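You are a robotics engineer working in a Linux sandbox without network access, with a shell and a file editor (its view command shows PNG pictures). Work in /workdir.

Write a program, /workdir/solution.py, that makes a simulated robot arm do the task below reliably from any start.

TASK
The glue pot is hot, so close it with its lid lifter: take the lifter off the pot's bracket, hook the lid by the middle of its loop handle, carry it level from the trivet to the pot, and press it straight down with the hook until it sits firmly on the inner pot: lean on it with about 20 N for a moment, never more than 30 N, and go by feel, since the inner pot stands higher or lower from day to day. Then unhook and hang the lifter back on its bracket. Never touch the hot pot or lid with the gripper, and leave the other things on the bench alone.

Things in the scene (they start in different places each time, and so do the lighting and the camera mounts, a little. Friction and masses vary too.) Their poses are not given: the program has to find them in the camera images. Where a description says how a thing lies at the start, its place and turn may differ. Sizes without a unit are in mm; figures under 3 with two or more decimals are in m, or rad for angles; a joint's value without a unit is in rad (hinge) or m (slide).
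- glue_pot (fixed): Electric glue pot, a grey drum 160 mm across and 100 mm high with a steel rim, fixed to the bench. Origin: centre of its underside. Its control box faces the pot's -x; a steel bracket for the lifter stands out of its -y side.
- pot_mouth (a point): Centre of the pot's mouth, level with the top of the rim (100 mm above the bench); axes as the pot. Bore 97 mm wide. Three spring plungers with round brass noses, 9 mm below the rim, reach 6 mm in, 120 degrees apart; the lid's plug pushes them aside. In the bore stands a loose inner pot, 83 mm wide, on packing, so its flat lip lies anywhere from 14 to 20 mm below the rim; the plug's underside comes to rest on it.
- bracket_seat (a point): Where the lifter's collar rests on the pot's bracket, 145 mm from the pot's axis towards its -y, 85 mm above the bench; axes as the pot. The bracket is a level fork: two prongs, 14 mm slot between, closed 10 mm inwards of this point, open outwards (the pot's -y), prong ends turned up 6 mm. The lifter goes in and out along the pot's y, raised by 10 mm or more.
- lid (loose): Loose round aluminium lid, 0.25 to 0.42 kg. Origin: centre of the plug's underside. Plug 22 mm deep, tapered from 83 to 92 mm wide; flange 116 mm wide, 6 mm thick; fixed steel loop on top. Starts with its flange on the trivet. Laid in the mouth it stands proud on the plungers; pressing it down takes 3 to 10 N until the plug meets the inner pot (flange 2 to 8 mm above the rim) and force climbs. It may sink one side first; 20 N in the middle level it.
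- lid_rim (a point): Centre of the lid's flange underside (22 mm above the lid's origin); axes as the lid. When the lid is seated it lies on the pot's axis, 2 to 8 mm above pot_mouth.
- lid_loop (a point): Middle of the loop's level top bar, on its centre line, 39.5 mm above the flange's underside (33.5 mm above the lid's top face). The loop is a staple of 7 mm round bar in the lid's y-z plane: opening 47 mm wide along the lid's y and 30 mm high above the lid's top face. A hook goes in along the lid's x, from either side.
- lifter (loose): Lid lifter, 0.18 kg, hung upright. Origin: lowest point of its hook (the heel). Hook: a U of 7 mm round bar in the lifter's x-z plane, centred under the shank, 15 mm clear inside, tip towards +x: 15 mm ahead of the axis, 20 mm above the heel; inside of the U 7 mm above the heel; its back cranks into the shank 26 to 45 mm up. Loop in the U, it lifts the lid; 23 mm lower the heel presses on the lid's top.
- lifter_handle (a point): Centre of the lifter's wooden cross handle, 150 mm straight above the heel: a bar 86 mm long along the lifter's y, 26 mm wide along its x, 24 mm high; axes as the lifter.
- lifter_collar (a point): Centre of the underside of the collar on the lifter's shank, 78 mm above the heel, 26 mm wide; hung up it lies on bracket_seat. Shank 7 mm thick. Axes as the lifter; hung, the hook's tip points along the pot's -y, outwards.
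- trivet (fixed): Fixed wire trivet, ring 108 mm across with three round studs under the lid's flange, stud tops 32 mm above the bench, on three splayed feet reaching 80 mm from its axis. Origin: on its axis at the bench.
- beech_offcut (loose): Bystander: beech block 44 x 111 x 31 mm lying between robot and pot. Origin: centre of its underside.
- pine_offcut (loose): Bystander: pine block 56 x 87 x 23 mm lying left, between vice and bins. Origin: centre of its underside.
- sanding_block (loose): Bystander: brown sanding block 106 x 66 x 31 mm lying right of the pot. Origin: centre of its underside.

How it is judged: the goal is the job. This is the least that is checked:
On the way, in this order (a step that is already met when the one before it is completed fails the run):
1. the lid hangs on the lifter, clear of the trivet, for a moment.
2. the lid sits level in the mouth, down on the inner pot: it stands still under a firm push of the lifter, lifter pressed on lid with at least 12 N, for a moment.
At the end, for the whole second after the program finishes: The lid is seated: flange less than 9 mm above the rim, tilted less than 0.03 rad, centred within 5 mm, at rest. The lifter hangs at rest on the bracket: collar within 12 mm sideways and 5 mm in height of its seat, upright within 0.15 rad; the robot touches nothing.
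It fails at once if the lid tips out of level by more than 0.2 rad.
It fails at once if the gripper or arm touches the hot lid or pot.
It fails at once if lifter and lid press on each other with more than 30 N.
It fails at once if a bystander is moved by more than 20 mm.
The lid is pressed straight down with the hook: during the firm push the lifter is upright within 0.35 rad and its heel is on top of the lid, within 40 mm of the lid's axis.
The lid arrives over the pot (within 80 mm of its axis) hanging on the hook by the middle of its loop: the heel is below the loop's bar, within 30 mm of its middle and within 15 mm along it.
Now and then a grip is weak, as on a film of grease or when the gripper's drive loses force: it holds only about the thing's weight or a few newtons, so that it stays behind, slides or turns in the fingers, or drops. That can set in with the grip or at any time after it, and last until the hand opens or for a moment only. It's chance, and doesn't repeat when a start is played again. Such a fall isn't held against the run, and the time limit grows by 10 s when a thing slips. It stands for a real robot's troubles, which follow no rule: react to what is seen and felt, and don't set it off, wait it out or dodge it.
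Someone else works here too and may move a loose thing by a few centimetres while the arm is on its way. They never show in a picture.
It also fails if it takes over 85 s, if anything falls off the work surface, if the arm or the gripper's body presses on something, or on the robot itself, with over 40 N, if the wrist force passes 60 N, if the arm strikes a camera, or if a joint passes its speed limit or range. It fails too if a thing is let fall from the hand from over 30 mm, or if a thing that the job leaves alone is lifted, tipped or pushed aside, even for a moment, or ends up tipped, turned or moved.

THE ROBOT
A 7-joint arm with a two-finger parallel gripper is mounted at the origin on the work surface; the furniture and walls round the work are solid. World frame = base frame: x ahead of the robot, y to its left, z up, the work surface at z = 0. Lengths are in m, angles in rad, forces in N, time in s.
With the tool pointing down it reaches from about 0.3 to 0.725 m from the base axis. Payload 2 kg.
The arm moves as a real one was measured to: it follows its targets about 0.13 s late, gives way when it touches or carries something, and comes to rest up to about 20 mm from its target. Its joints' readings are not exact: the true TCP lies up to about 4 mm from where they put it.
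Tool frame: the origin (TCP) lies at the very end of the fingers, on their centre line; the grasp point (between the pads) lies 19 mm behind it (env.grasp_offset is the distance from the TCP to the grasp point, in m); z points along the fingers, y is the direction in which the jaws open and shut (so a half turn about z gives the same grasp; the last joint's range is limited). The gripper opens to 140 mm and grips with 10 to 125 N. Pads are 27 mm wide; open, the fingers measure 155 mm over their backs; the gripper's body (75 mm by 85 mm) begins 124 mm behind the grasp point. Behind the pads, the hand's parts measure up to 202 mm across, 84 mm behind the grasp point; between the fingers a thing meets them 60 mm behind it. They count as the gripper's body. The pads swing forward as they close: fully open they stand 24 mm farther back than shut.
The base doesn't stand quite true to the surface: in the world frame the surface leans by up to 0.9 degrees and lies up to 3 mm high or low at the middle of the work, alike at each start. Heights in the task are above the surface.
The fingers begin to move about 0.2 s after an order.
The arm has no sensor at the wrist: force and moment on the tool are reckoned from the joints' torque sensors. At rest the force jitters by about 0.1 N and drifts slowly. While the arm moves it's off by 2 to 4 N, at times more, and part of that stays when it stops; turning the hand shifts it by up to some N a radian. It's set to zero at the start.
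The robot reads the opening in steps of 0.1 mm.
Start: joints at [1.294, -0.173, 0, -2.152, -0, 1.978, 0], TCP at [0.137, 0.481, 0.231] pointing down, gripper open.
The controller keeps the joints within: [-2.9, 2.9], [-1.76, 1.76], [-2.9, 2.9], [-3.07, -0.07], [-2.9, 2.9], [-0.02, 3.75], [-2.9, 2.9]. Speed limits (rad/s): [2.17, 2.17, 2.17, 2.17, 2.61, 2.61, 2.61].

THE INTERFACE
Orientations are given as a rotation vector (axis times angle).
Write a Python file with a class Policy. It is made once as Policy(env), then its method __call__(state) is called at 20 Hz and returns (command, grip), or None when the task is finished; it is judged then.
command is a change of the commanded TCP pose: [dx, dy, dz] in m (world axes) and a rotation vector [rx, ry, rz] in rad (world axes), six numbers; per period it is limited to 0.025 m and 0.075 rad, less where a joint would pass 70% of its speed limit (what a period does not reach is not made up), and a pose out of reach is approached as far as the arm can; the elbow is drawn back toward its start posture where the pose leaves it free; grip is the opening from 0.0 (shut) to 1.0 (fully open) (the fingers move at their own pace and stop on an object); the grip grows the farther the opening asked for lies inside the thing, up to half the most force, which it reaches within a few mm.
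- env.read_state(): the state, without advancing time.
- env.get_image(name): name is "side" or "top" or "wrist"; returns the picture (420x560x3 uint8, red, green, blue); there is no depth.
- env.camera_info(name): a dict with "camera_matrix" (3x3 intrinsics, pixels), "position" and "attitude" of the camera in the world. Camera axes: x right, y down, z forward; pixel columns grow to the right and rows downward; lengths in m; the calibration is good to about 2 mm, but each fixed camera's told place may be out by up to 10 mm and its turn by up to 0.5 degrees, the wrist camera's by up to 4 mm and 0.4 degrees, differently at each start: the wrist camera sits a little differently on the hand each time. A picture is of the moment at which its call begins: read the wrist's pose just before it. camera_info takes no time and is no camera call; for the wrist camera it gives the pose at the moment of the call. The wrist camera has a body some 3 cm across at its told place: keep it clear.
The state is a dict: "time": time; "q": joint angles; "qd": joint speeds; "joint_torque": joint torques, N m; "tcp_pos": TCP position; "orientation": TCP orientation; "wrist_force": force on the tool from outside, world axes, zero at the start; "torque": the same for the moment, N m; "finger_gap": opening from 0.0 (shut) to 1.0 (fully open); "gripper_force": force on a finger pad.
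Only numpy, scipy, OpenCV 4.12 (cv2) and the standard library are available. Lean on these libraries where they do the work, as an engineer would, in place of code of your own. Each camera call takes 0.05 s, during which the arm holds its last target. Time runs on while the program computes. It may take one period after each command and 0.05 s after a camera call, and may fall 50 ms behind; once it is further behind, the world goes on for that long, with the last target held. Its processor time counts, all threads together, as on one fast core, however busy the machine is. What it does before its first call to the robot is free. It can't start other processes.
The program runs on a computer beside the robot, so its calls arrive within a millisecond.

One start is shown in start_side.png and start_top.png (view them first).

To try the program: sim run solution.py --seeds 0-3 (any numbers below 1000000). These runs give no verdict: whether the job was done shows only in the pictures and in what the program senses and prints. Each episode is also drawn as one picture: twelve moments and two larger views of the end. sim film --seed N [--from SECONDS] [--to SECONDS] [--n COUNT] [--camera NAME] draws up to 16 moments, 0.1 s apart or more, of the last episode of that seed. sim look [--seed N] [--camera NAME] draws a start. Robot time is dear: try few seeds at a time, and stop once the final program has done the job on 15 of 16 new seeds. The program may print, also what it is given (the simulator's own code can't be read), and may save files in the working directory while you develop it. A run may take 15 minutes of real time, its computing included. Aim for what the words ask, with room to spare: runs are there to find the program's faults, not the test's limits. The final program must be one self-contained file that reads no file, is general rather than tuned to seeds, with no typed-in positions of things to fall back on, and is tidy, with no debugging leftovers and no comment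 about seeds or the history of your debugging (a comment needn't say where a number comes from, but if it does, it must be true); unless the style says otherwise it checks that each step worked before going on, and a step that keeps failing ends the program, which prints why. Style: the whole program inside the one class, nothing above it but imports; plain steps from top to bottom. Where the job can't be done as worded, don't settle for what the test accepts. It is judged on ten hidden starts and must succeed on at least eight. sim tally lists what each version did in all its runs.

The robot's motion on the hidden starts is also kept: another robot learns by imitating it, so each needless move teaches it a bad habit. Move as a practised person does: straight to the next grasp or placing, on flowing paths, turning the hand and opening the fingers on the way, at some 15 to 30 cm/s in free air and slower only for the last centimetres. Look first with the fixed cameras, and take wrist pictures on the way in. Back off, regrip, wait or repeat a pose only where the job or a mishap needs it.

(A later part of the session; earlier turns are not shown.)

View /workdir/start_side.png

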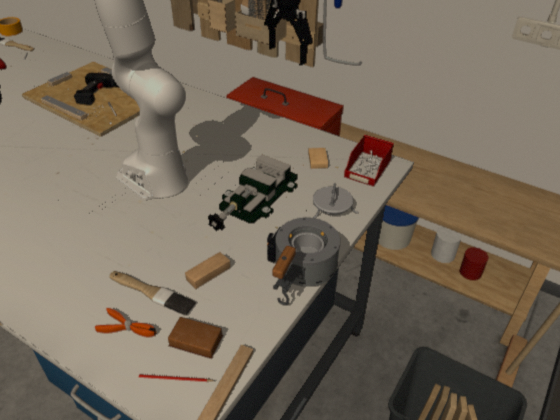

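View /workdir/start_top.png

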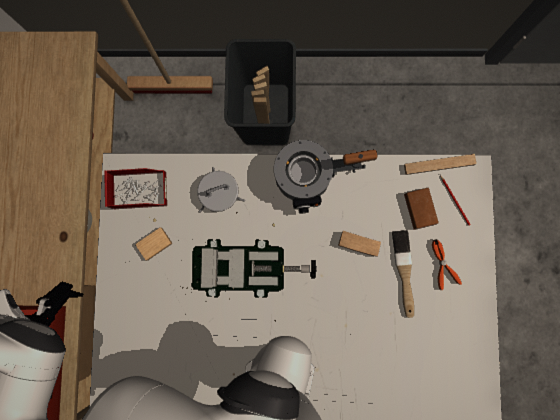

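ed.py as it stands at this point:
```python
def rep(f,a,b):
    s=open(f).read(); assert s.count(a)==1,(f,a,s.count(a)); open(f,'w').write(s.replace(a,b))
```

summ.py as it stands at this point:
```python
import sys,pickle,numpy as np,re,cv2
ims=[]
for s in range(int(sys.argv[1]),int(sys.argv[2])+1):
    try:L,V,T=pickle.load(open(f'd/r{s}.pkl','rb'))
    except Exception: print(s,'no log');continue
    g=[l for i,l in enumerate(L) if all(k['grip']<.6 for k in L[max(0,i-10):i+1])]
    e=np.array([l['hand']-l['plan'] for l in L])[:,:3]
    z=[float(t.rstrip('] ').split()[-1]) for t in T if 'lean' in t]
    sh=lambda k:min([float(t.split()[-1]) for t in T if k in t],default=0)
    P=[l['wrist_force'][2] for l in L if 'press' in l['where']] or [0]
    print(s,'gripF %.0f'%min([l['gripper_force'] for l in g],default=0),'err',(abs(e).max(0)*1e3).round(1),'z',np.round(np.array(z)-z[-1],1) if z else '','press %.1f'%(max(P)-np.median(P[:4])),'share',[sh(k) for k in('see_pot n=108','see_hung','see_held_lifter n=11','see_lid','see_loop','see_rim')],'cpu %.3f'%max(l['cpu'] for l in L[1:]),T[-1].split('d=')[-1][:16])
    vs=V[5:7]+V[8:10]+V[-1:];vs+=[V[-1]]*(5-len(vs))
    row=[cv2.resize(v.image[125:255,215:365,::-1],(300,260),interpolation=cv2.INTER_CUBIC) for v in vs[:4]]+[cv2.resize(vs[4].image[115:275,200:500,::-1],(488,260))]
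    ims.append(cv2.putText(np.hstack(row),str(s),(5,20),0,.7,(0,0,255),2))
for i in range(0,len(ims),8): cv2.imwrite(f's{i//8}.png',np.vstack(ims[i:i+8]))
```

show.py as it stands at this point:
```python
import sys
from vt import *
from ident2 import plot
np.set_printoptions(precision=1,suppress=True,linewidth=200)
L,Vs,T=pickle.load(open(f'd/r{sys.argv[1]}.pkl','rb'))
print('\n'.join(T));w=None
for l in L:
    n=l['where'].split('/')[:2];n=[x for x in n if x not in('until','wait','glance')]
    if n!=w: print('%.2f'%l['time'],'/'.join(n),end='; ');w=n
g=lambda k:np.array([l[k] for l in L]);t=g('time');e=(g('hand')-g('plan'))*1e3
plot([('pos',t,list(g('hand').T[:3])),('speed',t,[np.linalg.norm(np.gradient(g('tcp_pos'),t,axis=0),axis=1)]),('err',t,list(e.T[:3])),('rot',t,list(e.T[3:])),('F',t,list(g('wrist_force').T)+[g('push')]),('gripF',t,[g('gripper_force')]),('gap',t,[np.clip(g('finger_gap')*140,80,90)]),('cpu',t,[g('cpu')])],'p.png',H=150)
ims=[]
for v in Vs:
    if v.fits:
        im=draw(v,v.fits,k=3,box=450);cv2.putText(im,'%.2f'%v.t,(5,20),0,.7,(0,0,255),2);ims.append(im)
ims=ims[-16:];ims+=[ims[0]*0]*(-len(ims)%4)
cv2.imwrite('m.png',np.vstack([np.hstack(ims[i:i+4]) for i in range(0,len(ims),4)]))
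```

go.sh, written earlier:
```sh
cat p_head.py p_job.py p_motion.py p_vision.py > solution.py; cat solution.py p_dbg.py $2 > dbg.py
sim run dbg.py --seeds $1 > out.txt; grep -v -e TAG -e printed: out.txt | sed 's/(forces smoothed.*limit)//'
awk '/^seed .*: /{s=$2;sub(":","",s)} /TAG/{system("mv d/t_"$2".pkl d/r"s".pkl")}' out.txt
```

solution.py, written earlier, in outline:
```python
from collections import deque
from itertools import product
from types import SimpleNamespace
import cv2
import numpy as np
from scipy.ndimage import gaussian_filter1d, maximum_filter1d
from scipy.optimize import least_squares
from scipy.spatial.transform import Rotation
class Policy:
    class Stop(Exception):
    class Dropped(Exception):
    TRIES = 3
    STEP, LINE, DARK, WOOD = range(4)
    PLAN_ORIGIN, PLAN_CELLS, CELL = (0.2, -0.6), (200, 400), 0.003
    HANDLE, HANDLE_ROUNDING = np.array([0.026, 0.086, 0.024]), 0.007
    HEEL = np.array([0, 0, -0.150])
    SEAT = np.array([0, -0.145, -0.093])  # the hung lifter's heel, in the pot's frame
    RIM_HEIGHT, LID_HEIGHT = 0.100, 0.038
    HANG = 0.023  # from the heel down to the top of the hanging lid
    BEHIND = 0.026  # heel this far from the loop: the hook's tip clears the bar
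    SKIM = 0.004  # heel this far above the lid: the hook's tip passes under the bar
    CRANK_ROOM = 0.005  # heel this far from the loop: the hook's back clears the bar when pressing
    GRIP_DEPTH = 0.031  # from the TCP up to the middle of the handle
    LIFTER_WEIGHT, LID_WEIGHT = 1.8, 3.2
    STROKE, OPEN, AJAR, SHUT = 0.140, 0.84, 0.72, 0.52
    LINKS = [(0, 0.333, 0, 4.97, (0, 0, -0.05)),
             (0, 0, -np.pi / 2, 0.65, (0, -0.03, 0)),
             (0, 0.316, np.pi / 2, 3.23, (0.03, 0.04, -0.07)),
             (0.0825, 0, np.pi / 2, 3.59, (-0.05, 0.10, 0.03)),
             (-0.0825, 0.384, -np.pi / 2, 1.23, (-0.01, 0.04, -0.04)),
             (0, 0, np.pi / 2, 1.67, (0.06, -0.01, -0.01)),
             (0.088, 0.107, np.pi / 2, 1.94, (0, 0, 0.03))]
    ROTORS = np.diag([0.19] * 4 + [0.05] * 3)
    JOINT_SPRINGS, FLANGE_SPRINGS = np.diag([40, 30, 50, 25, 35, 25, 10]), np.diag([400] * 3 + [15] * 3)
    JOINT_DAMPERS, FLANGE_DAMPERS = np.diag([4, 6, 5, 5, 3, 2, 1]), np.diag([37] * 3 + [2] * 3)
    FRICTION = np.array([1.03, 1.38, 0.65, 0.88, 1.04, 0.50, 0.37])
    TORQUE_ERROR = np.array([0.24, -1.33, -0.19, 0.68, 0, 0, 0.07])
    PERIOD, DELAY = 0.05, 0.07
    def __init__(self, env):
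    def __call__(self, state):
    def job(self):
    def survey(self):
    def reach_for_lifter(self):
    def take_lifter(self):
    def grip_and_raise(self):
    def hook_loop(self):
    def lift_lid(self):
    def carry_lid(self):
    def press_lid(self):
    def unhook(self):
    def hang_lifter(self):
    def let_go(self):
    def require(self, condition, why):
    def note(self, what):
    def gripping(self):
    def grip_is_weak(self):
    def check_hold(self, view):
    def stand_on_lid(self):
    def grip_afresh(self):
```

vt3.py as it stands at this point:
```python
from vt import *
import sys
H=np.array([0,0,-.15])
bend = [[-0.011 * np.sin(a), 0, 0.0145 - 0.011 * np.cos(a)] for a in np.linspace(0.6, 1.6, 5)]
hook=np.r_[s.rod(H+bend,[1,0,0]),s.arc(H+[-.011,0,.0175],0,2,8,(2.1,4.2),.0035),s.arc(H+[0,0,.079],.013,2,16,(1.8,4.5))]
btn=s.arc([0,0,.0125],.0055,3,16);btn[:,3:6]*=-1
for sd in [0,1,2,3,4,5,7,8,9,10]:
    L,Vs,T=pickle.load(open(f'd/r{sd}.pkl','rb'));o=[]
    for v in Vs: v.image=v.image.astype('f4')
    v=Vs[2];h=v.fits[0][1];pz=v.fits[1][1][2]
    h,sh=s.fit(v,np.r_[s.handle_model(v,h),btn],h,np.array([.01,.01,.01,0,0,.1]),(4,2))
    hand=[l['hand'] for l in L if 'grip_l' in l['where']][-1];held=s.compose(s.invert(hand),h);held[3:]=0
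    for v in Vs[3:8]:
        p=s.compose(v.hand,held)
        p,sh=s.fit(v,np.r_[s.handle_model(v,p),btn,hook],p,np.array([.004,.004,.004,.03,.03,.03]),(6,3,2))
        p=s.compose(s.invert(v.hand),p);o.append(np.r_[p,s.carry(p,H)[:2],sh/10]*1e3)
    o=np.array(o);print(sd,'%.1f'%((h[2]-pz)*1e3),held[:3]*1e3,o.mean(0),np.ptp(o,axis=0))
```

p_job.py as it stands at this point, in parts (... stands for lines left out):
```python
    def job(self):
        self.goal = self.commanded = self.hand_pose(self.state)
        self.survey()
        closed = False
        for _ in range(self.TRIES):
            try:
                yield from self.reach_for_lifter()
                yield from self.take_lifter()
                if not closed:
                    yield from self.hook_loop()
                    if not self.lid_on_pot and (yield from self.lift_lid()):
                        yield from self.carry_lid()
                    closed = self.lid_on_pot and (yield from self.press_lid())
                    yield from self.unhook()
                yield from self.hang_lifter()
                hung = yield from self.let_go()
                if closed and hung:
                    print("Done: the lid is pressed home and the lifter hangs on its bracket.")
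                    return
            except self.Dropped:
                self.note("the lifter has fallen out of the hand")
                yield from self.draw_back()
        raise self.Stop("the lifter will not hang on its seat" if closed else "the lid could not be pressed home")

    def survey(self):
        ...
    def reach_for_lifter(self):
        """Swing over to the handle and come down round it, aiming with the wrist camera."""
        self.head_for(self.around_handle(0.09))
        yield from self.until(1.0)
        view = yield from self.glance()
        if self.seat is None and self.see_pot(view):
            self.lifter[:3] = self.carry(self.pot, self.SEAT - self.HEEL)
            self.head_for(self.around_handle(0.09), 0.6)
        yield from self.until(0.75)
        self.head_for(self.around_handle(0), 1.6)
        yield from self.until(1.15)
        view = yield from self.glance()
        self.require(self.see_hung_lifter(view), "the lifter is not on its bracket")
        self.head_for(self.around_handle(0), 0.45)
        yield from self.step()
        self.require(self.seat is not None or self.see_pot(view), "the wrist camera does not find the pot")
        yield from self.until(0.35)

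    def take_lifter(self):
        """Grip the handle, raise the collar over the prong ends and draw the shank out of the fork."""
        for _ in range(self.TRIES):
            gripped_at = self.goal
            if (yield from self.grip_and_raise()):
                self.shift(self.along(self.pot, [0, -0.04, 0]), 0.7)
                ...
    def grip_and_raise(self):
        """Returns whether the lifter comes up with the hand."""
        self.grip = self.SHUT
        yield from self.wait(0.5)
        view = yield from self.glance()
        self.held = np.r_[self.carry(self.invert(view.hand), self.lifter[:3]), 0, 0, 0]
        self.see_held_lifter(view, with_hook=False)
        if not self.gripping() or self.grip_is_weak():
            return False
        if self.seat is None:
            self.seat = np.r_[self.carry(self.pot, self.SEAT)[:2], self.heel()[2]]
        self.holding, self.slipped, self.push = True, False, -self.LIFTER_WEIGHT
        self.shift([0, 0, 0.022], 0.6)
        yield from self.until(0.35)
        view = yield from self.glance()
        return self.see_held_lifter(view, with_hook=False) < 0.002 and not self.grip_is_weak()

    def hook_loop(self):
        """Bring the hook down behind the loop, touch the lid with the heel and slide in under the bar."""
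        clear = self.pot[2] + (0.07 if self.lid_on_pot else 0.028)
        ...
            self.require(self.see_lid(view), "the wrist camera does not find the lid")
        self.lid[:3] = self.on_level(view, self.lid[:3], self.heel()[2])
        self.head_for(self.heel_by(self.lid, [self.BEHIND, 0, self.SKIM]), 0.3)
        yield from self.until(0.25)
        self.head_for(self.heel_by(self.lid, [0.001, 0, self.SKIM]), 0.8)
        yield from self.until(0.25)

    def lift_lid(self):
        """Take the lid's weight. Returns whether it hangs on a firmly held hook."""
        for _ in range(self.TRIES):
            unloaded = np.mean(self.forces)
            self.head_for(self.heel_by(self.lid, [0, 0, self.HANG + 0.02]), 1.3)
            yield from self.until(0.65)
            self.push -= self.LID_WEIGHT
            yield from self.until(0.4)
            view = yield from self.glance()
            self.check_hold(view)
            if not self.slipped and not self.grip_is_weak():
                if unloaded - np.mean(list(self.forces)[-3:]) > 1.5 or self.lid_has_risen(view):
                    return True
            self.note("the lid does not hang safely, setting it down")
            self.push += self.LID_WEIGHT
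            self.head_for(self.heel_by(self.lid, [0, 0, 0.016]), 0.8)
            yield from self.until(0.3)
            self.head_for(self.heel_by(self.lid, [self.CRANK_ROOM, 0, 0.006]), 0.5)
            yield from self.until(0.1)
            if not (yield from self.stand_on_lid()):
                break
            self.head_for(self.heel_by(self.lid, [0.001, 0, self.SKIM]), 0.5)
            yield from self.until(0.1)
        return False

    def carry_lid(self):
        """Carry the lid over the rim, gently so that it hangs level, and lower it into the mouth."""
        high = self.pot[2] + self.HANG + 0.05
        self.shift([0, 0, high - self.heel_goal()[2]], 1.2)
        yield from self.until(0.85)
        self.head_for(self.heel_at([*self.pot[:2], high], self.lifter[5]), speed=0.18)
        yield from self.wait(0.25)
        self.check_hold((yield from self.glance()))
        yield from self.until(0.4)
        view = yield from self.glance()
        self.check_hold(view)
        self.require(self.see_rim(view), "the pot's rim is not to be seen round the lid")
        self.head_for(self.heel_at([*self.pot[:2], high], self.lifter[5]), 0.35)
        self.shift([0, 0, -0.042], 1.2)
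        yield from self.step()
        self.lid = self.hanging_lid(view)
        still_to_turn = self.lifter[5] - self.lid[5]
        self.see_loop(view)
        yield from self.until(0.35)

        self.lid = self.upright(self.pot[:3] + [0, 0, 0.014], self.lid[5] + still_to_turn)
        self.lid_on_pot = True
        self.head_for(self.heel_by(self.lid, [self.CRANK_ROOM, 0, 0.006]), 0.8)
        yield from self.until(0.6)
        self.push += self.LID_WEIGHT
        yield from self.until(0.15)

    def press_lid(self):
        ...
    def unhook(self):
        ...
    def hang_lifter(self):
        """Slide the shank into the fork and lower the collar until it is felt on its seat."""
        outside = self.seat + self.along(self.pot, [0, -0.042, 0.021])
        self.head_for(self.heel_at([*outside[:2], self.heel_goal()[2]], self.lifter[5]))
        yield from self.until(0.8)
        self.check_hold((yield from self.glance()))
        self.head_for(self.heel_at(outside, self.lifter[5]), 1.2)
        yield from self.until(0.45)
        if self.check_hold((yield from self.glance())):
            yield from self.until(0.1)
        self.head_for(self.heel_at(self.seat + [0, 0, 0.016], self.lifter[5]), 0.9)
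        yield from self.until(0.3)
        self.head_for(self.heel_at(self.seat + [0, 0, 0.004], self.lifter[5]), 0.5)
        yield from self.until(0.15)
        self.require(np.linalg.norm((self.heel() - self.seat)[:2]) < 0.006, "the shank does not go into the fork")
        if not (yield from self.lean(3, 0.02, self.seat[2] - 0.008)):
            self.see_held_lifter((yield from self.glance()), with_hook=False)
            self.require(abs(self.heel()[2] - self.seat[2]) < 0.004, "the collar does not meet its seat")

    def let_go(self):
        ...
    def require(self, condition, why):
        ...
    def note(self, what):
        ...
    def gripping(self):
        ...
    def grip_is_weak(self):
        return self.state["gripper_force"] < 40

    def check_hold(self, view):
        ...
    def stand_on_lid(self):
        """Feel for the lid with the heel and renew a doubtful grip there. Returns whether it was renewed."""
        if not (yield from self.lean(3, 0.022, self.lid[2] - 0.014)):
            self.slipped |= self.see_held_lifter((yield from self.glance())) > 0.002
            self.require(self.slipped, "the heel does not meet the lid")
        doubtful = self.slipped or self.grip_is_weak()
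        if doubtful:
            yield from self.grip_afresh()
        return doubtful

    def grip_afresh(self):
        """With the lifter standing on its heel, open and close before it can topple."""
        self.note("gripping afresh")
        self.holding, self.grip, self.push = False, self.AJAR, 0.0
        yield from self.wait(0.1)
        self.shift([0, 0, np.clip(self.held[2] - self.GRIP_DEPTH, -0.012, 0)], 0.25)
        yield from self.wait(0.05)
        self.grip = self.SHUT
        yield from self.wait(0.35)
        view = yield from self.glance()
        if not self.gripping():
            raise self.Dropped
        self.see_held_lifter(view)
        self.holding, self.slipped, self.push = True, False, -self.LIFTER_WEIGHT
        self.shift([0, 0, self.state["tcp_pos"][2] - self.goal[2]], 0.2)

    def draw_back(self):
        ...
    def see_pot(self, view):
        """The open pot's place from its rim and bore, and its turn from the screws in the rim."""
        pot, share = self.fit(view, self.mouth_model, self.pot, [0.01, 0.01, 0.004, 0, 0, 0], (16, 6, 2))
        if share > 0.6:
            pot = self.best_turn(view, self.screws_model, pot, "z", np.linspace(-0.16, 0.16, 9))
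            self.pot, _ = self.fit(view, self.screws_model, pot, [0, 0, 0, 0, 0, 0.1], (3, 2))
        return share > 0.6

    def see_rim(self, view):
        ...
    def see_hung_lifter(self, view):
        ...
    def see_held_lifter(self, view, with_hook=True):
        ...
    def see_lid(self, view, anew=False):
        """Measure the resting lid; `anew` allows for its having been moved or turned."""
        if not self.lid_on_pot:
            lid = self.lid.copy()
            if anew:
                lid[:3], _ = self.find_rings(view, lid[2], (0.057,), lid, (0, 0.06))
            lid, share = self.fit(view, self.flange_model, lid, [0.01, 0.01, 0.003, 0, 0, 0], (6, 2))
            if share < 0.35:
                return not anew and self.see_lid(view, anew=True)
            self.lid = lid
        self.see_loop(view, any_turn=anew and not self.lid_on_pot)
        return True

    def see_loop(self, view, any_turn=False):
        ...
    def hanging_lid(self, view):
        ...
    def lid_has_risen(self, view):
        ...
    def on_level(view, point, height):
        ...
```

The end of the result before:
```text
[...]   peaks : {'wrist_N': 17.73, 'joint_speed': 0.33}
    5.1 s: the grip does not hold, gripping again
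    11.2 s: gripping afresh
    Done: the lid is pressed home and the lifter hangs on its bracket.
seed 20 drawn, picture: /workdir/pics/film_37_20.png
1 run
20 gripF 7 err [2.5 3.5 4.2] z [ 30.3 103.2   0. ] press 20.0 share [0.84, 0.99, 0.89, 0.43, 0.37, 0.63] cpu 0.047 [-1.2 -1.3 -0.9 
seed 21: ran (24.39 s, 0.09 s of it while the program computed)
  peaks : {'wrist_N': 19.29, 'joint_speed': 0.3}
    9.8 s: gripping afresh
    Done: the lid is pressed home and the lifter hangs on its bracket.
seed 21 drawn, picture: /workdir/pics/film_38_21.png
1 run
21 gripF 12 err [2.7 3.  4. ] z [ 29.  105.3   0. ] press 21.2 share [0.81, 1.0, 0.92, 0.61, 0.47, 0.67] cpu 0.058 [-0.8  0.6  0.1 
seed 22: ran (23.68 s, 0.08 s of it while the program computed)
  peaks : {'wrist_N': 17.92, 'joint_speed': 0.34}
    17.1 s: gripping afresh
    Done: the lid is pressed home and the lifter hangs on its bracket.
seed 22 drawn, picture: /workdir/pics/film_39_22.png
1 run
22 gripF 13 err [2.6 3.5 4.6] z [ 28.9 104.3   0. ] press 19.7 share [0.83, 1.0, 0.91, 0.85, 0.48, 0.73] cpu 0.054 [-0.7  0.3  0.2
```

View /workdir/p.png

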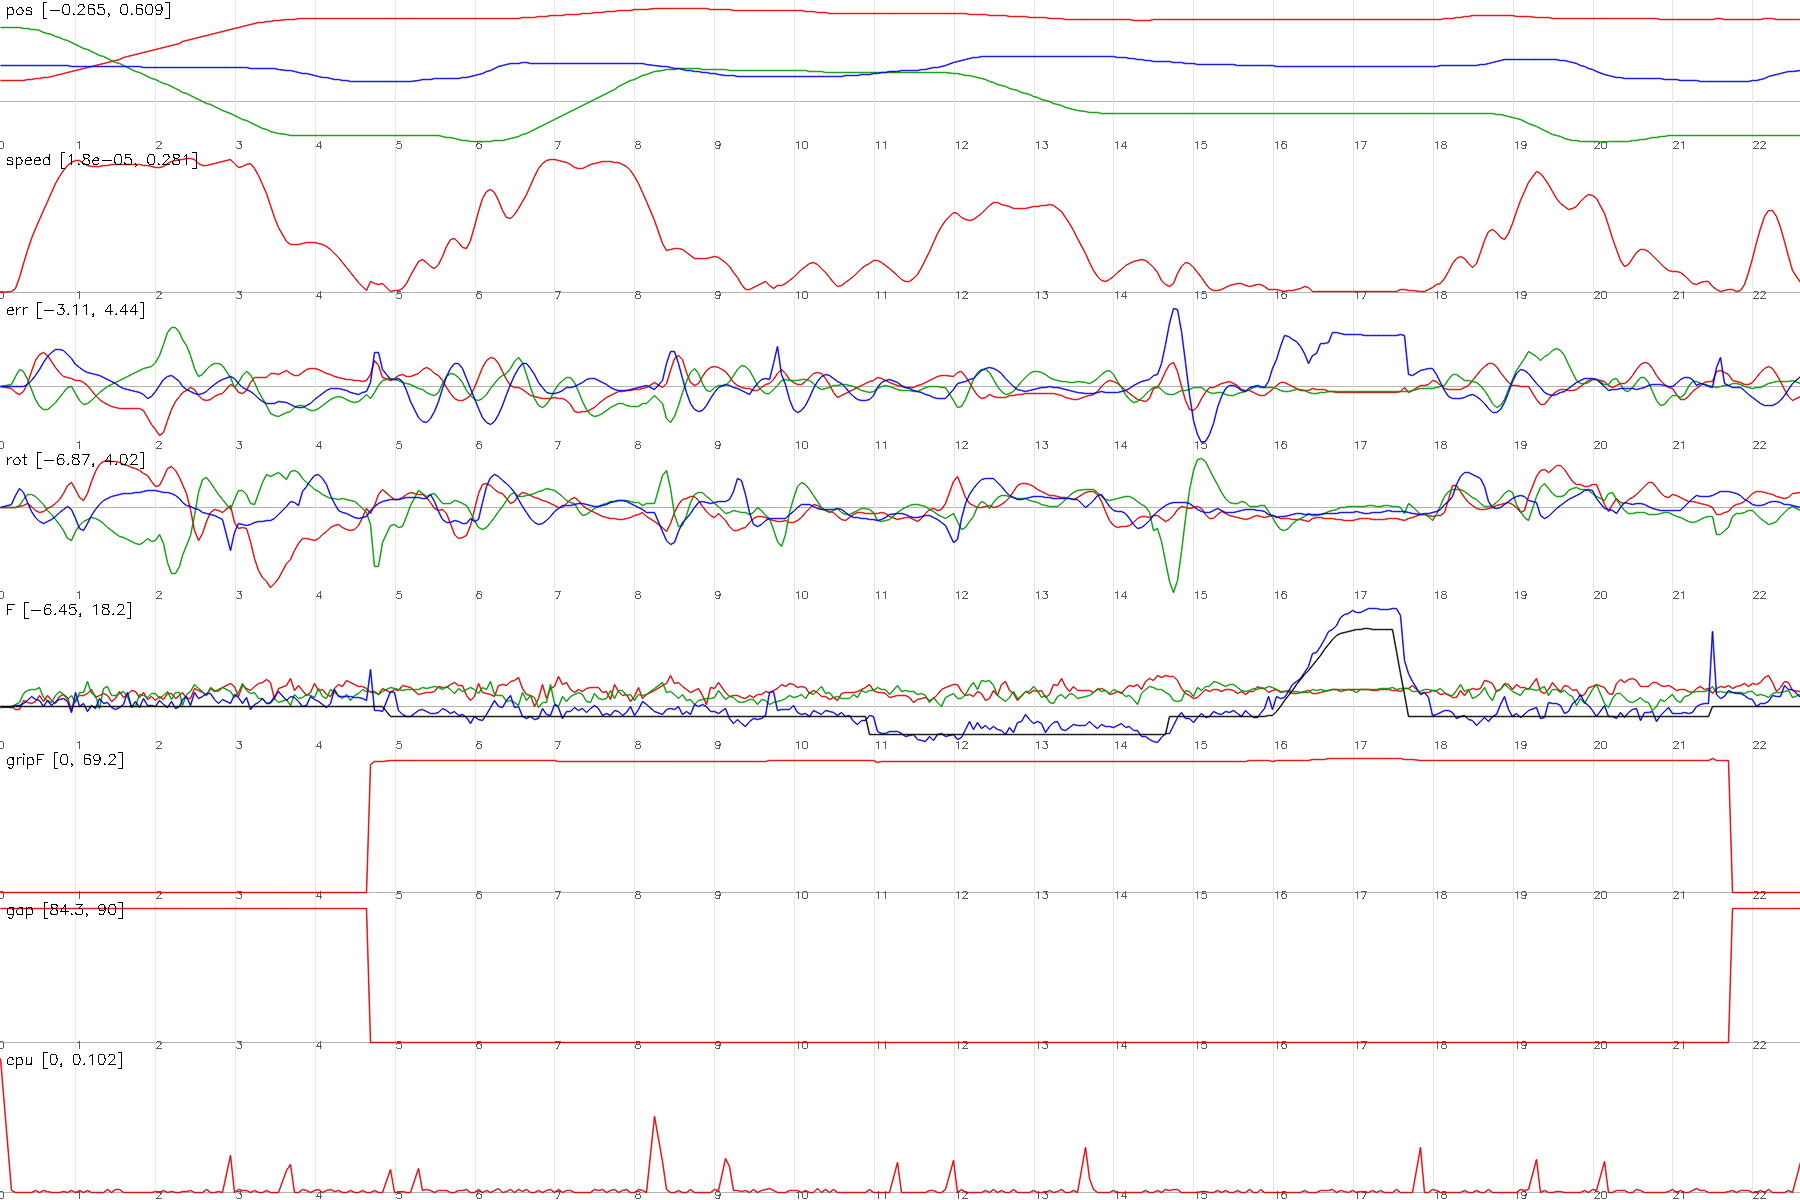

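```bash
cd /workdir; cat > gf.py <<'E'
import pickle,sys
L,V,T=pickle.load(open(f'd/r{sys.argv[1]}.pkl','rb'))
for a,l in zip(L,L[1:]):
  if abs(a['gripper_force']-l['gripper_force'])>1.5 or 'afresh' in l['where']: print(round(l['time'],2),l['where'],round(l['gripper_force'],1),round(l['finger_gap']*140,1),l['wrist_force'].round(1),(l['tcp_pos']*1e3).round(1))
print('\n'.join(t for t in T if 'held_lifter n=11' in t or 'lean' in t))
E
python3 gf.py 20; python3 gf.py 22
```

View /workdir/pics/part_0_13.png

```text
4.93 take_lifter/grip_and_raise/wait 7.1 85.9 [ 3.3 -0.4  0.4] [ 541.6 -268.   128.9]
5.68 take_lifter/wait 0.0 95.7 [ 3.6 -0.6  1.9] [ 541.3 -268.   128.8]
6.28 take_lifter/grip_and_raise/wait 66.2 84.2 [2.4 0.8 6.7] [ 541.9 -267.6  130.2]
9.83 hook_loop/until/wait 36.3 85.0 [ 1.7  1.  -0.2] [523.9 124.7 225.4]
9.88 hook_loop/until/wait 30.1 85.2 [1.  1.3 0. ] [524.1 127.  220.9]
11.18 hook_loop/stand_on_lid/grip_afresh/wait 29.2 85.3 [-0.4 -0.   2.2] [514.6 112.2 159.5]
11.23 hook_loop/stand_on_lid/grip_afresh/wait 28.5 85.3 [-0.4  0.4  2.6] [515.1 112.2 159.1]
11.28 hook_loop/stand_on_lid/grip_afresh/wait 28.4 85.3 [-0.7 -0.1  2.7] [515.3 112.3 159.2]
11.33 hook_loop/stand_on_lid/grip_afresh/wait 28.4 85.3 [-0.   0.1  2.5] [515.2 112.3 159.3]
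11.38 hook_loop/stand_on_lid/grip_afresh/wait 28.5 85.3 [ 0.2 -0.   2.7] [514.9 112.2 159.2]
11.43 hook_loop/stand_on_lid/grip_afresh/wait 0.0 95.2 [-0.1 -0.5  2.2] [514.7 112.1 159.1]
11.48 hook_loop/stand_on_lid/grip_afresh/wait 0.0 100.7 [ 0.1 -0.3  1.7] [514.6 112.1 159.1]
11.53 hook_loop/stand_on_lid/grip_afresh/wait 0.0 100.8 [-0.1 -0.2  1.9] [514.6 112.1 159.1]
11.58 hook_loop/stand_on_lid/grip_afresh/wait 0.0 90.9 [ 0.  -0.   1.7] [514.6 112.1 159.1]
11.63 hook_loop/stand_on_lid/grip_afresh/wait 65.4 84.3 [1.2 0.7 2.4] [515.  111.9 159.6]
11.68 hook_loop/stand_on_lid/grip_afresh/glance 65.4 84.3 [0.8 1.  1.9] [515.1 112.  159.9]
23.43 let_go/until/wait 0.0 94.2 [ 3.8 -0.3  0.7] [ 538.3 -269.4  130.3]
9.68 see_held_lifter n=110 [524.6 102.7 272.2  -2.3  -3.3 352.7] d=[ 0.   0.  -0.1 -1.3 -2.6 -0.8] 0.94
10.53 see_held_lifter n=110 [517.  118.  208.1   3.4  -8.8 399.8] d=[-0.   0.   0.  -5.6 15.7 -1.3] 0.89
11.18 lean [3000.    22.    26.5] True heel [514.2 112.8  40.6]
11.78 see_held_lifter n=110 [518.  114.  189.7  -5.3  32.3 448.9] d=[ 0.  -0.  -0.1 -2.   8.8  1.5] 0.97
13.48 see_held_lifter n=110 [491.4 101.2 225.6  -2.8   3.2 433.4] d=[ 0.   0.  -0.  -3.   3.5 -0.4] 0.90
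14.18 see_held_lifter n=110 [492.1  97.8 275.6  -0.5   0.8 423.9] d=[-0.  -0.   0.1  0.8 -1.7 -1. ] 0.93
15.58 see_held_lifter n=110 [ 518.7 -109.2  326.2   -1.1   -1.5  173.5] d=[ 0.1 -0.  -0.1  0.  -0.8 -0.2] 0.95
19.48 lean [20000.     15.    104.4] True heel [ 526.6 -125.3  113.5]
19.58 see_held_lifter n=110 [ 526.9 -125.1  263.7   -0.1    1.9  169.5] d=[-0.   0.  -0.   0.3  2.1  0.2] 0.94
21.03 see_held_lifter n=110 [ 548.7 -196.5  308.1    1.8   -4.5  158.2] d=[ 0.1  0.  -0.2  0.  -5.  -0. ] 0.95
21.88 see_held_lifter n=110 [ 546.7 -310.3  218.3    0.4   -0.3  161.7] d=[ 0.   0.  -0.   0.4 -0.2  1. ] 0.96
23.18 lean [3000.    20.     2.4] True heel [ 540.9 -268.5   10.3]
4.88 take_lifter/grip_and_raise/wait 66.7 84.5 [-2.9  3.2  2.2] [ 537.8 -273.9  125.4]
15.28 press_lid/lean/lean 14.6 85.7 [-0.5 -0.2  0.8] [ 525.6 -131.6  230.1]
17.08 press_lid/grip_afresh/wait 13.0 85.7 [-1.3  0.3  2.2] [ 525.7 -131.6  229.9]
17.13 press_lid/grip_afresh/wait 13.0 85.7 [-1.4  0.2  2.1] [ 525.7 -131.6  229.9]
17.18 press_lid/grip_afresh/wait 13.0 85.7 [-1.7  0.2  2.4] [ 525.7 -131.6  229.9]
17.23 press_lid/grip_afresh/wait 13.0 85.7 [-1.7  0.2  2.2] [ 525.7 -131.6  229.9]
17.28 press_lid/grip_afresh/wait 13.0 85.7 [-1.5  0.1  2.3] [ 525.7 -131.6  229.9]
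17.33 press_lid/grip_afresh/wait 0.0 95.6 [-0.8 -0.1  0.9] [ 525.7 -131.6  229.7]
17.38 press_lid/grip_afresh/wait 0.0 100.7 [-0.9 -0.1  0.8] [ 525.6 -131.7  229.5]
17.43 press_lid/grip_afresh/wait 0.0 100.8 [-0.8  0.4  0.4] [ 525.5 -131.8  229.4]
17.48 press_lid/grip_afresh/wait 0.0 90.9 [-0.6  0.4  0.2] [ 525.5 -131.9  229.4]
17.53 press_lid/grip_afresh/wait 65.6 84.6 [-0.4 -0.2  1.4] [ 525.9 -131.9  229.8]
17.58 press_lid/grip_afresh/glance 65.8 84.6 [-1.1 -0.1  1.3] [ 526.1 -131.9  229.9]
21.53 let_go/until/wait 0.0 94.5 [-0.   0.4  2.8] [ 536.5 -274.5  124.9]
8.13 see_held_lifter n=110 [ 490.4   53.2  269.3   -1.2   -0.  -400.7] d=[ 0.1 -0.  -0.1 -0.4  0.9  1.4] 0.96
8.98 see_held_lifter n=110 [ 487.1   75.9  203.1    0.8    5.2 -462.8] d=[ 0.1 -0.  -0.1  2.2  4.1  1. ] 0.92
9.43 lean [3000.    22.    18.1] True heel [488.1  75.3  36.8]
11.03 see_held_lifter n=110 [ 464.6   87.5  222.6    1.4    0.9 -467.4] d=[ 0.  -0.  -0.1  1.   0.6 -0.2] 0.93
11.73 see_held_lifter n=110 [ 465.8   85.   272.3    0.6   -0.4 -461.3] d=[ 0.1 -0.   0.  -1.   0.   0.9] 0.91
13.13 see_held_lifter n=110 [ 516.8 -115.8  322.7   -3.4   -1.3  101. ] d=[ 0.1  0.  -0.1 -0.4 -1.7 -0.3] 0.97
16.98 lean [20000.    15.   102.] True heel [ 525.2 -130.5  112.2]
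17.08 see_held_lifter n=110 [ 525.2 -130.4  263.6    0.8    1.2  131. ] d=[-0.   0.   0.1  1.3  1.6 -0.4] 0.97
17.68 see_held_lifter n=110 [ 526.1 -130.7  263.     3.8   -1.   133.9] d=[ 0.  -0.  -0.1  3.3 -0.9  1.6] 0.93
19.13 see_held_lifter n=110 [ 545.6 -200.6  308.     3.    -2.5  161.9] d=[ 0.   0.  -0.1 -0.2 -2.5  0.6] 0.94
19.98 see_held_lifter n=110 [ 541.4 -315.2  216.6    0.5    0.1  147. ] d=[ 0.1  0.  -0.1 -0.3 -0.2  0.9] 0.95
21.28 lean [3000.   20.    0.] True heel [ 536.5 -273.3    7.9]
```

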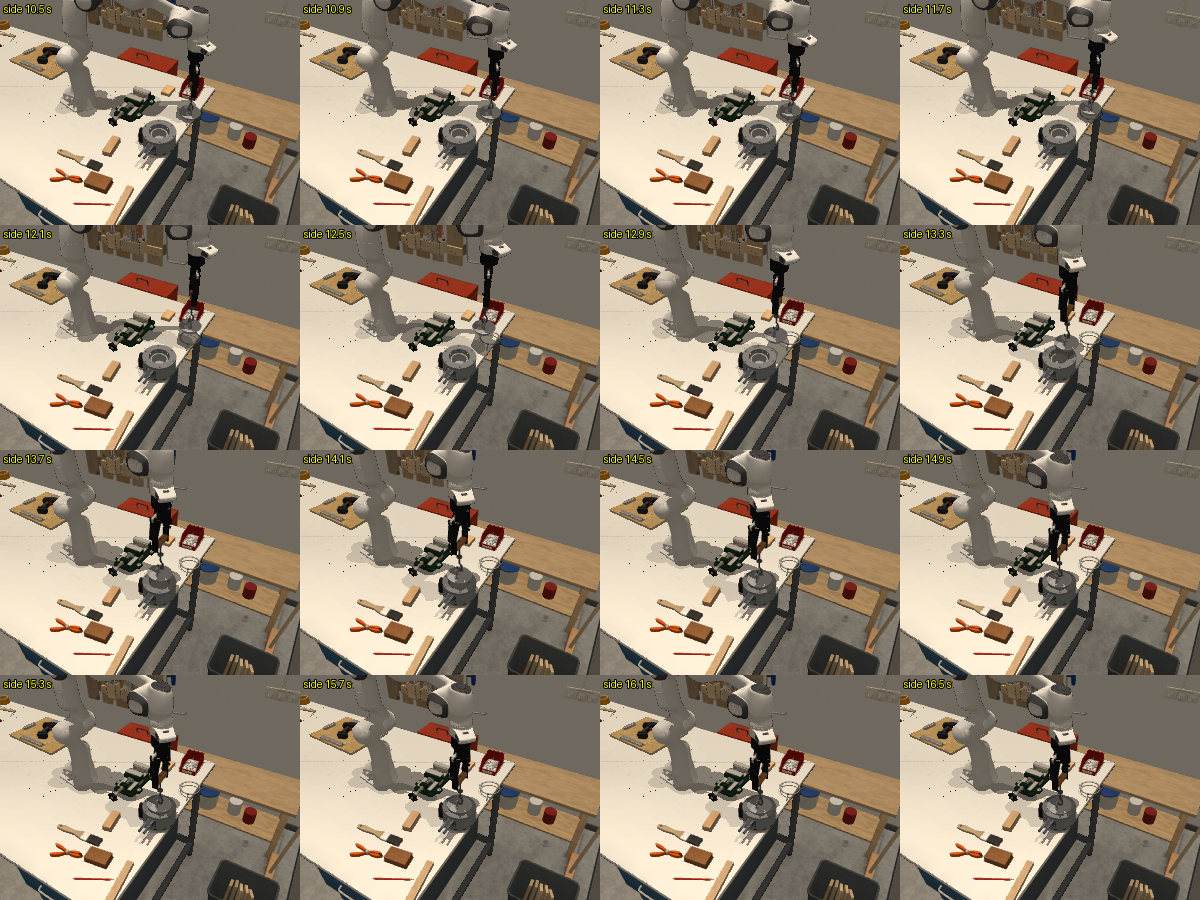

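```bash
cd /workdir; cat > tilt.py <<'E'
import solution,pickle,sys,numpy as np
np.set_printoptions(precision=2,suppress=True,linewidth=200)
s=solution.Policy(None)
for sd in range(int(sys.argv[1]),int(sys.argv[2])+1):
    L,V,T=pickle.load(open(f'd/r{sd}.pkl','rb'));o=[]
    for v in V:
        w=[l['where'] for l in L if l['time']<v.t-.01][-1:] 
        if w and w[0].startswith(('lift_lid','carry_lid')) and v.fits:
            v.image=v.image.astype('f4');lf=[p for m,p in v.fits if len(m)>105][0]
            m=np.r_[s.flange_model,s.loop_model].copy();m[:,2]-=.0335
            p0=s.upright(s.carry(lf,s.HEEL)+[0,0,.0105],lf[5])
            p,sh=s.fit(v,m,p0,[.0005,.003,.0005,.2,.2,.2],(5,3,1.5));d=s.compose(s.invert(p0),p)
            o.append('off %.1f tilt %.2f (%.1f)'%(d[1]*1e3,np.hypot(*d[3:5]),sh))
    print(sd,' | '.join(o))
E
python3 tilt.py 11 18
python3 - <<'E'
from ed import rep
j='p_job.py'
s=open(j).read()
a=s.index('    def lift_lid');b=s.index('    def carry_lid')
s=s[:a]+'''    def lift_lid(self):
        """Take the lid off the trivet. Returns whether it hangs on a firmly held hook."""
        for _ in range(self.TRIES):
            if not self.grip_is_weak() and (yield from self.take_weight()):
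                return True
            self.note("the lid would not hang safely, setting the hook down")
            self.head_for(self.heel_by(self.lid, [0.001, 0, self.SKIM]), 1.1)
            yield from self.until(0.6)
            self.head_for(self.heel_by(self.lid, [self.CRANK_ROOM, 0, self.SKIM]), 0.4)
            yield from self.until(0.1)
            if not (yield from self.stand_on_lid()):
                break
        return False

    def take_weight(self):
        """Raise the lid a little. Returns whether it came along and the lifter stayed put in the fingers."""
        unloaded = np.mean(self.forces)
        self.head_for(self.heel_by(self.lid, [0, 0, self.heel_goal()[2] - self.lid[2]]), 0.8)
        self.head_for(self.heel_by(self.lid, [0, 0, self.HANG + 0.022]), 1.3)
        yield from self.until(0.65)
        self.push -= self.LID_WEIGHT
        yield from self.until(0.45)
        view = yield from self.glance()
        self.check_hold(view)
        hangs = unloaded - np.mean(list(self.forces)[-3:]) > 1.5 or self.lid_has_risen(view)
        if hangs and not self.slipped and not self.grip_is_weak():
            return True
        self.push += self.LID_WEIGHT
        return False

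'''+s[b:]
open(j,'w').write(s)
rep(j,'''        self.shift([0, 0, -0.042], 1.2)''','''        self.shift([0, 0, -0.047], 1.3)''')
rep(j,'''        yield from self.until(0.35)

        self.lid = self.upright(self.pot[:3] + [0, 0, 0.014], self.lid[5] + still_to_turn)
        self.lid_on_pot = True
        self.head_for(self.heel_by(self.lid, [self.CRANK_ROOM, 0, 0.006]), 0.8)
        yield from self.until(0.6)
        self.push += self.LID_WEIGHT
''','''        loaded = np.mean(self.forces)
        yield from self.until(0.6)
        while self.forces[-1] < loaded + 2 and self.heel()[2] > self.pot[2] + self.HANG + 0.011 and self.legs:
            yield from self.step()

        self.lid = self.upright(self.pot[:3] + [0, 0, 0.014], self.lid[5] + still_to_turn)
        self.lid_on_pot = True
        self.push += self.LID_WEIGHT
        yield from self.until(0.35)
        self.head_for(self.heel_by(self.lid, [self.CRANK_ROOM, 0, 0.005]), 0.6)
''')
rep(j,'gripper_force"] < 40','gripper_force"] < 52')
rep(j,'''        yield from self.wait(0.1)
        self.shift([0, 0, np.clip(self.held[2] - self.GRIP_DEPTH, -0.012, 0)], 0.25)
        yield from self.wait(0.05)
        self.grip = self.SHUT
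        yield from self.wait(0.35)''','''        yield from self.wait(0.15)
        self.shift([0, 0, np.clip(self.held[2] - self.GRIP_DEPTH, -0.008, 0)], 0.25)
        self.grip = self.SHUT
        yield from self.wait(0.4)''')
rep(j,'''self.shift([0, 0, 0.022], 0.6)''','''self.shift([0, 0, self.RAISE], 0.6)''')
rep(j,'[0, -0.042, 0.021]','[0, -0.042, self.RAISE]')
rep(j,'''[0, 0, 0.016], self.lifter[5]), 0.9)
        yield from self.until(0.3)
        self.head_for(self.heel_at(self.seat + [0, 0, 0.004], self.lifter[5]), 0.5)
        yield from self.until(0.15)''','''[0, 0, self.RAISE - 0.003], self.lifter[5]), 0.9)
        yield from self.until(0.45)
        self.head_for(self.heel_at(self.seat + [0, 0, 0.003], self.lifter[5]), 0.75)
        yield from self.until(0.1)''')
rep(j,'self.lean(3, 0.02, self.seat','self.lean(3, 0.012, self.seat')
rep(j,'self.lean(3, 0.022,','self.lean(3, 0.018,')
rep(j,'''        if share > 0.6:
            pot = self.best''','''        if share > 0.45:
            pot = self.best''')
rep(j,'return share > 0.6','return share > 0.45')
rep(j,'''[0.01, 0.01, 0.003, 0, 0, 0], (6, 2))
            if share < 0.35:''','''[0.01, 0.01, 0.003, 0, 0, 0], (6, 2))
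            if share < 0.3:''')
rep(j,'''                yield from self.draw_back()
''','''                over_fork = np.linalg.norm((self.heel() - self.seat)[:2]) < 0.04
                yield from self.draw_back()
                self.require(over_fork, "the lifter fell away from its bracket, and can only be taken up hanging")
''')
rep('p_head.py','    BEHIND =','    RAISE = 0.027  # lifter this far above its seat: clear of the prong ends and of blocks on the bench\n    BEHIND =')
E
t(){ (cat inj.py; echo "WHERE,AFTER,LAST,GAP=$2") > inj_.py; bash go.sh $1 inj_.py; python3 summ.py $1 $1; }
t 23 "'lift_lid',5,999,85.95"; t 24 "'press_lid',8,999,85.93"; t 25 "'take_lifter',14,4,90"; python3 show.py 20 | grep see_lid
```

View /workdir/m.png

```text
11 off 3.2 tilt 0.12 (0.5) | off 3.0 tilt 0.09 (0.5) | off 2.6 tilt 0.14 (0.5)
12 off -0.1 tilt 0.02 (0.6) | off -0.1 tilt 0.03 (0.5) | off 0.8 tilt 0.06 (0.6)
13 off 2.9 tilt 0.12 (0.6) | off 1.9 tilt 0.07 (0.5) | off 2.0 tilt 0.12 (0.5)
14 off 0.8 tilt 0.06 (0.5) | off 0.7 tilt 0.05 (0.5) | off 0.5 tilt 0.11 (0.5)
15 off 1.9 tilt 0.08 (0.6) | off 1.9 tilt 0.05 (0.5) | off 1.9 tilt 0.07 (0.5)
16 off 1.9 tilt 0.07 (0.5) | off 1.6 tilt 0.06 (0.5) | off 0.5 tilt 0.07 (0.4)
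17 off -1.2 tilt 0.07 (0.5) | off -0.9 tilt 0.07 (0.5) | off -0.0 tilt 0.09 (0.5)
18 off 1.5 tilt 0.07 (0.5) | off 1.1 tilt 0.06 (0.5) | off 0.7 tilt 0.07 (0.4)
seed 23: ran (15.39 s, 0.09 s of it while the program computed)
  peaks : {'wrist_N': 7.18, 'joint_speed': 0.29}
    11.4 s: the lifter has slipped in the fingers
    11.4 s: the lid would not hang safely, setting the hook down
    12.7 s: gripping afresh
    13.4 s: the lifter has fallen out of the hand
    14.1 s: stopped, the lifter fell away from its bracket, and can only be taken up hanging
seed 23 drawn, picture: /workdir/pics/film_40_23.png
1 run
23 gripF 0 err [4.2 3.7 5.4] z [-8.1  0. ] press 0.0 share [0.9, 1.0, 0.9, 0.4, 0.32, 0] cpu 0.046 12.74 lean [3000
seed 24: ran (27.14 s, 0.14 s of it while the program computed)
  peaks : {'wrist_N': 18.69, 'joint_speed': 0.37}
    17.0 s: the lid is not yet pressed home
    17.0 s: gripping afresh
    Done: the lid is pressed home and the lifter hangs on its bracket.
seed 24 drawn, picture: /workdir/pics/film_41_24.png
1 run
24 gripF 2 err [4.3 3.3 9.6] z [ 29.4  85.3 102.4   0. ] press 20.8 share [0.81, 0.99, 0.85, 0.56, 0.47, 0.63] cpu 0.057 [-0.7  0.5  1.2 
seed 25: ran (7.09 s, 0.09 s of it while the program computed)
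  peaks : {'wrist_N': 14.18, 'joint_speed': 0.32}
    5.8 s: stopped, the arm has run into something
seed 25 drawn, picture: /workdir/pics/film_42_25.png
1 run
25 gripF 0 err [ 8.  20.   4.2] z  press 0.0 share [0.89, 1.0, 0, 0, 0.65, 0] cpu 0.027 [ 0.  -0.  -0.1 
9.68 see_lid n=72 [491.4 101.   37.5   0.    0.  366.2] d=[ 0.4  2.  -0.5  0.   0.   0. ] 0.47
10.53 see_lid n=72 [490.7 100.9  40.5   0.    0.  420.9] d=[-0.5 -0.1  3.   0.   0.   0. ] 0.43
11.88 see_lid n=72 [490.5 100.8  41.1   0.    0.  446. ] d=[-0.3 -0.1  0.6  0.   0.   0. ] 0.49
```

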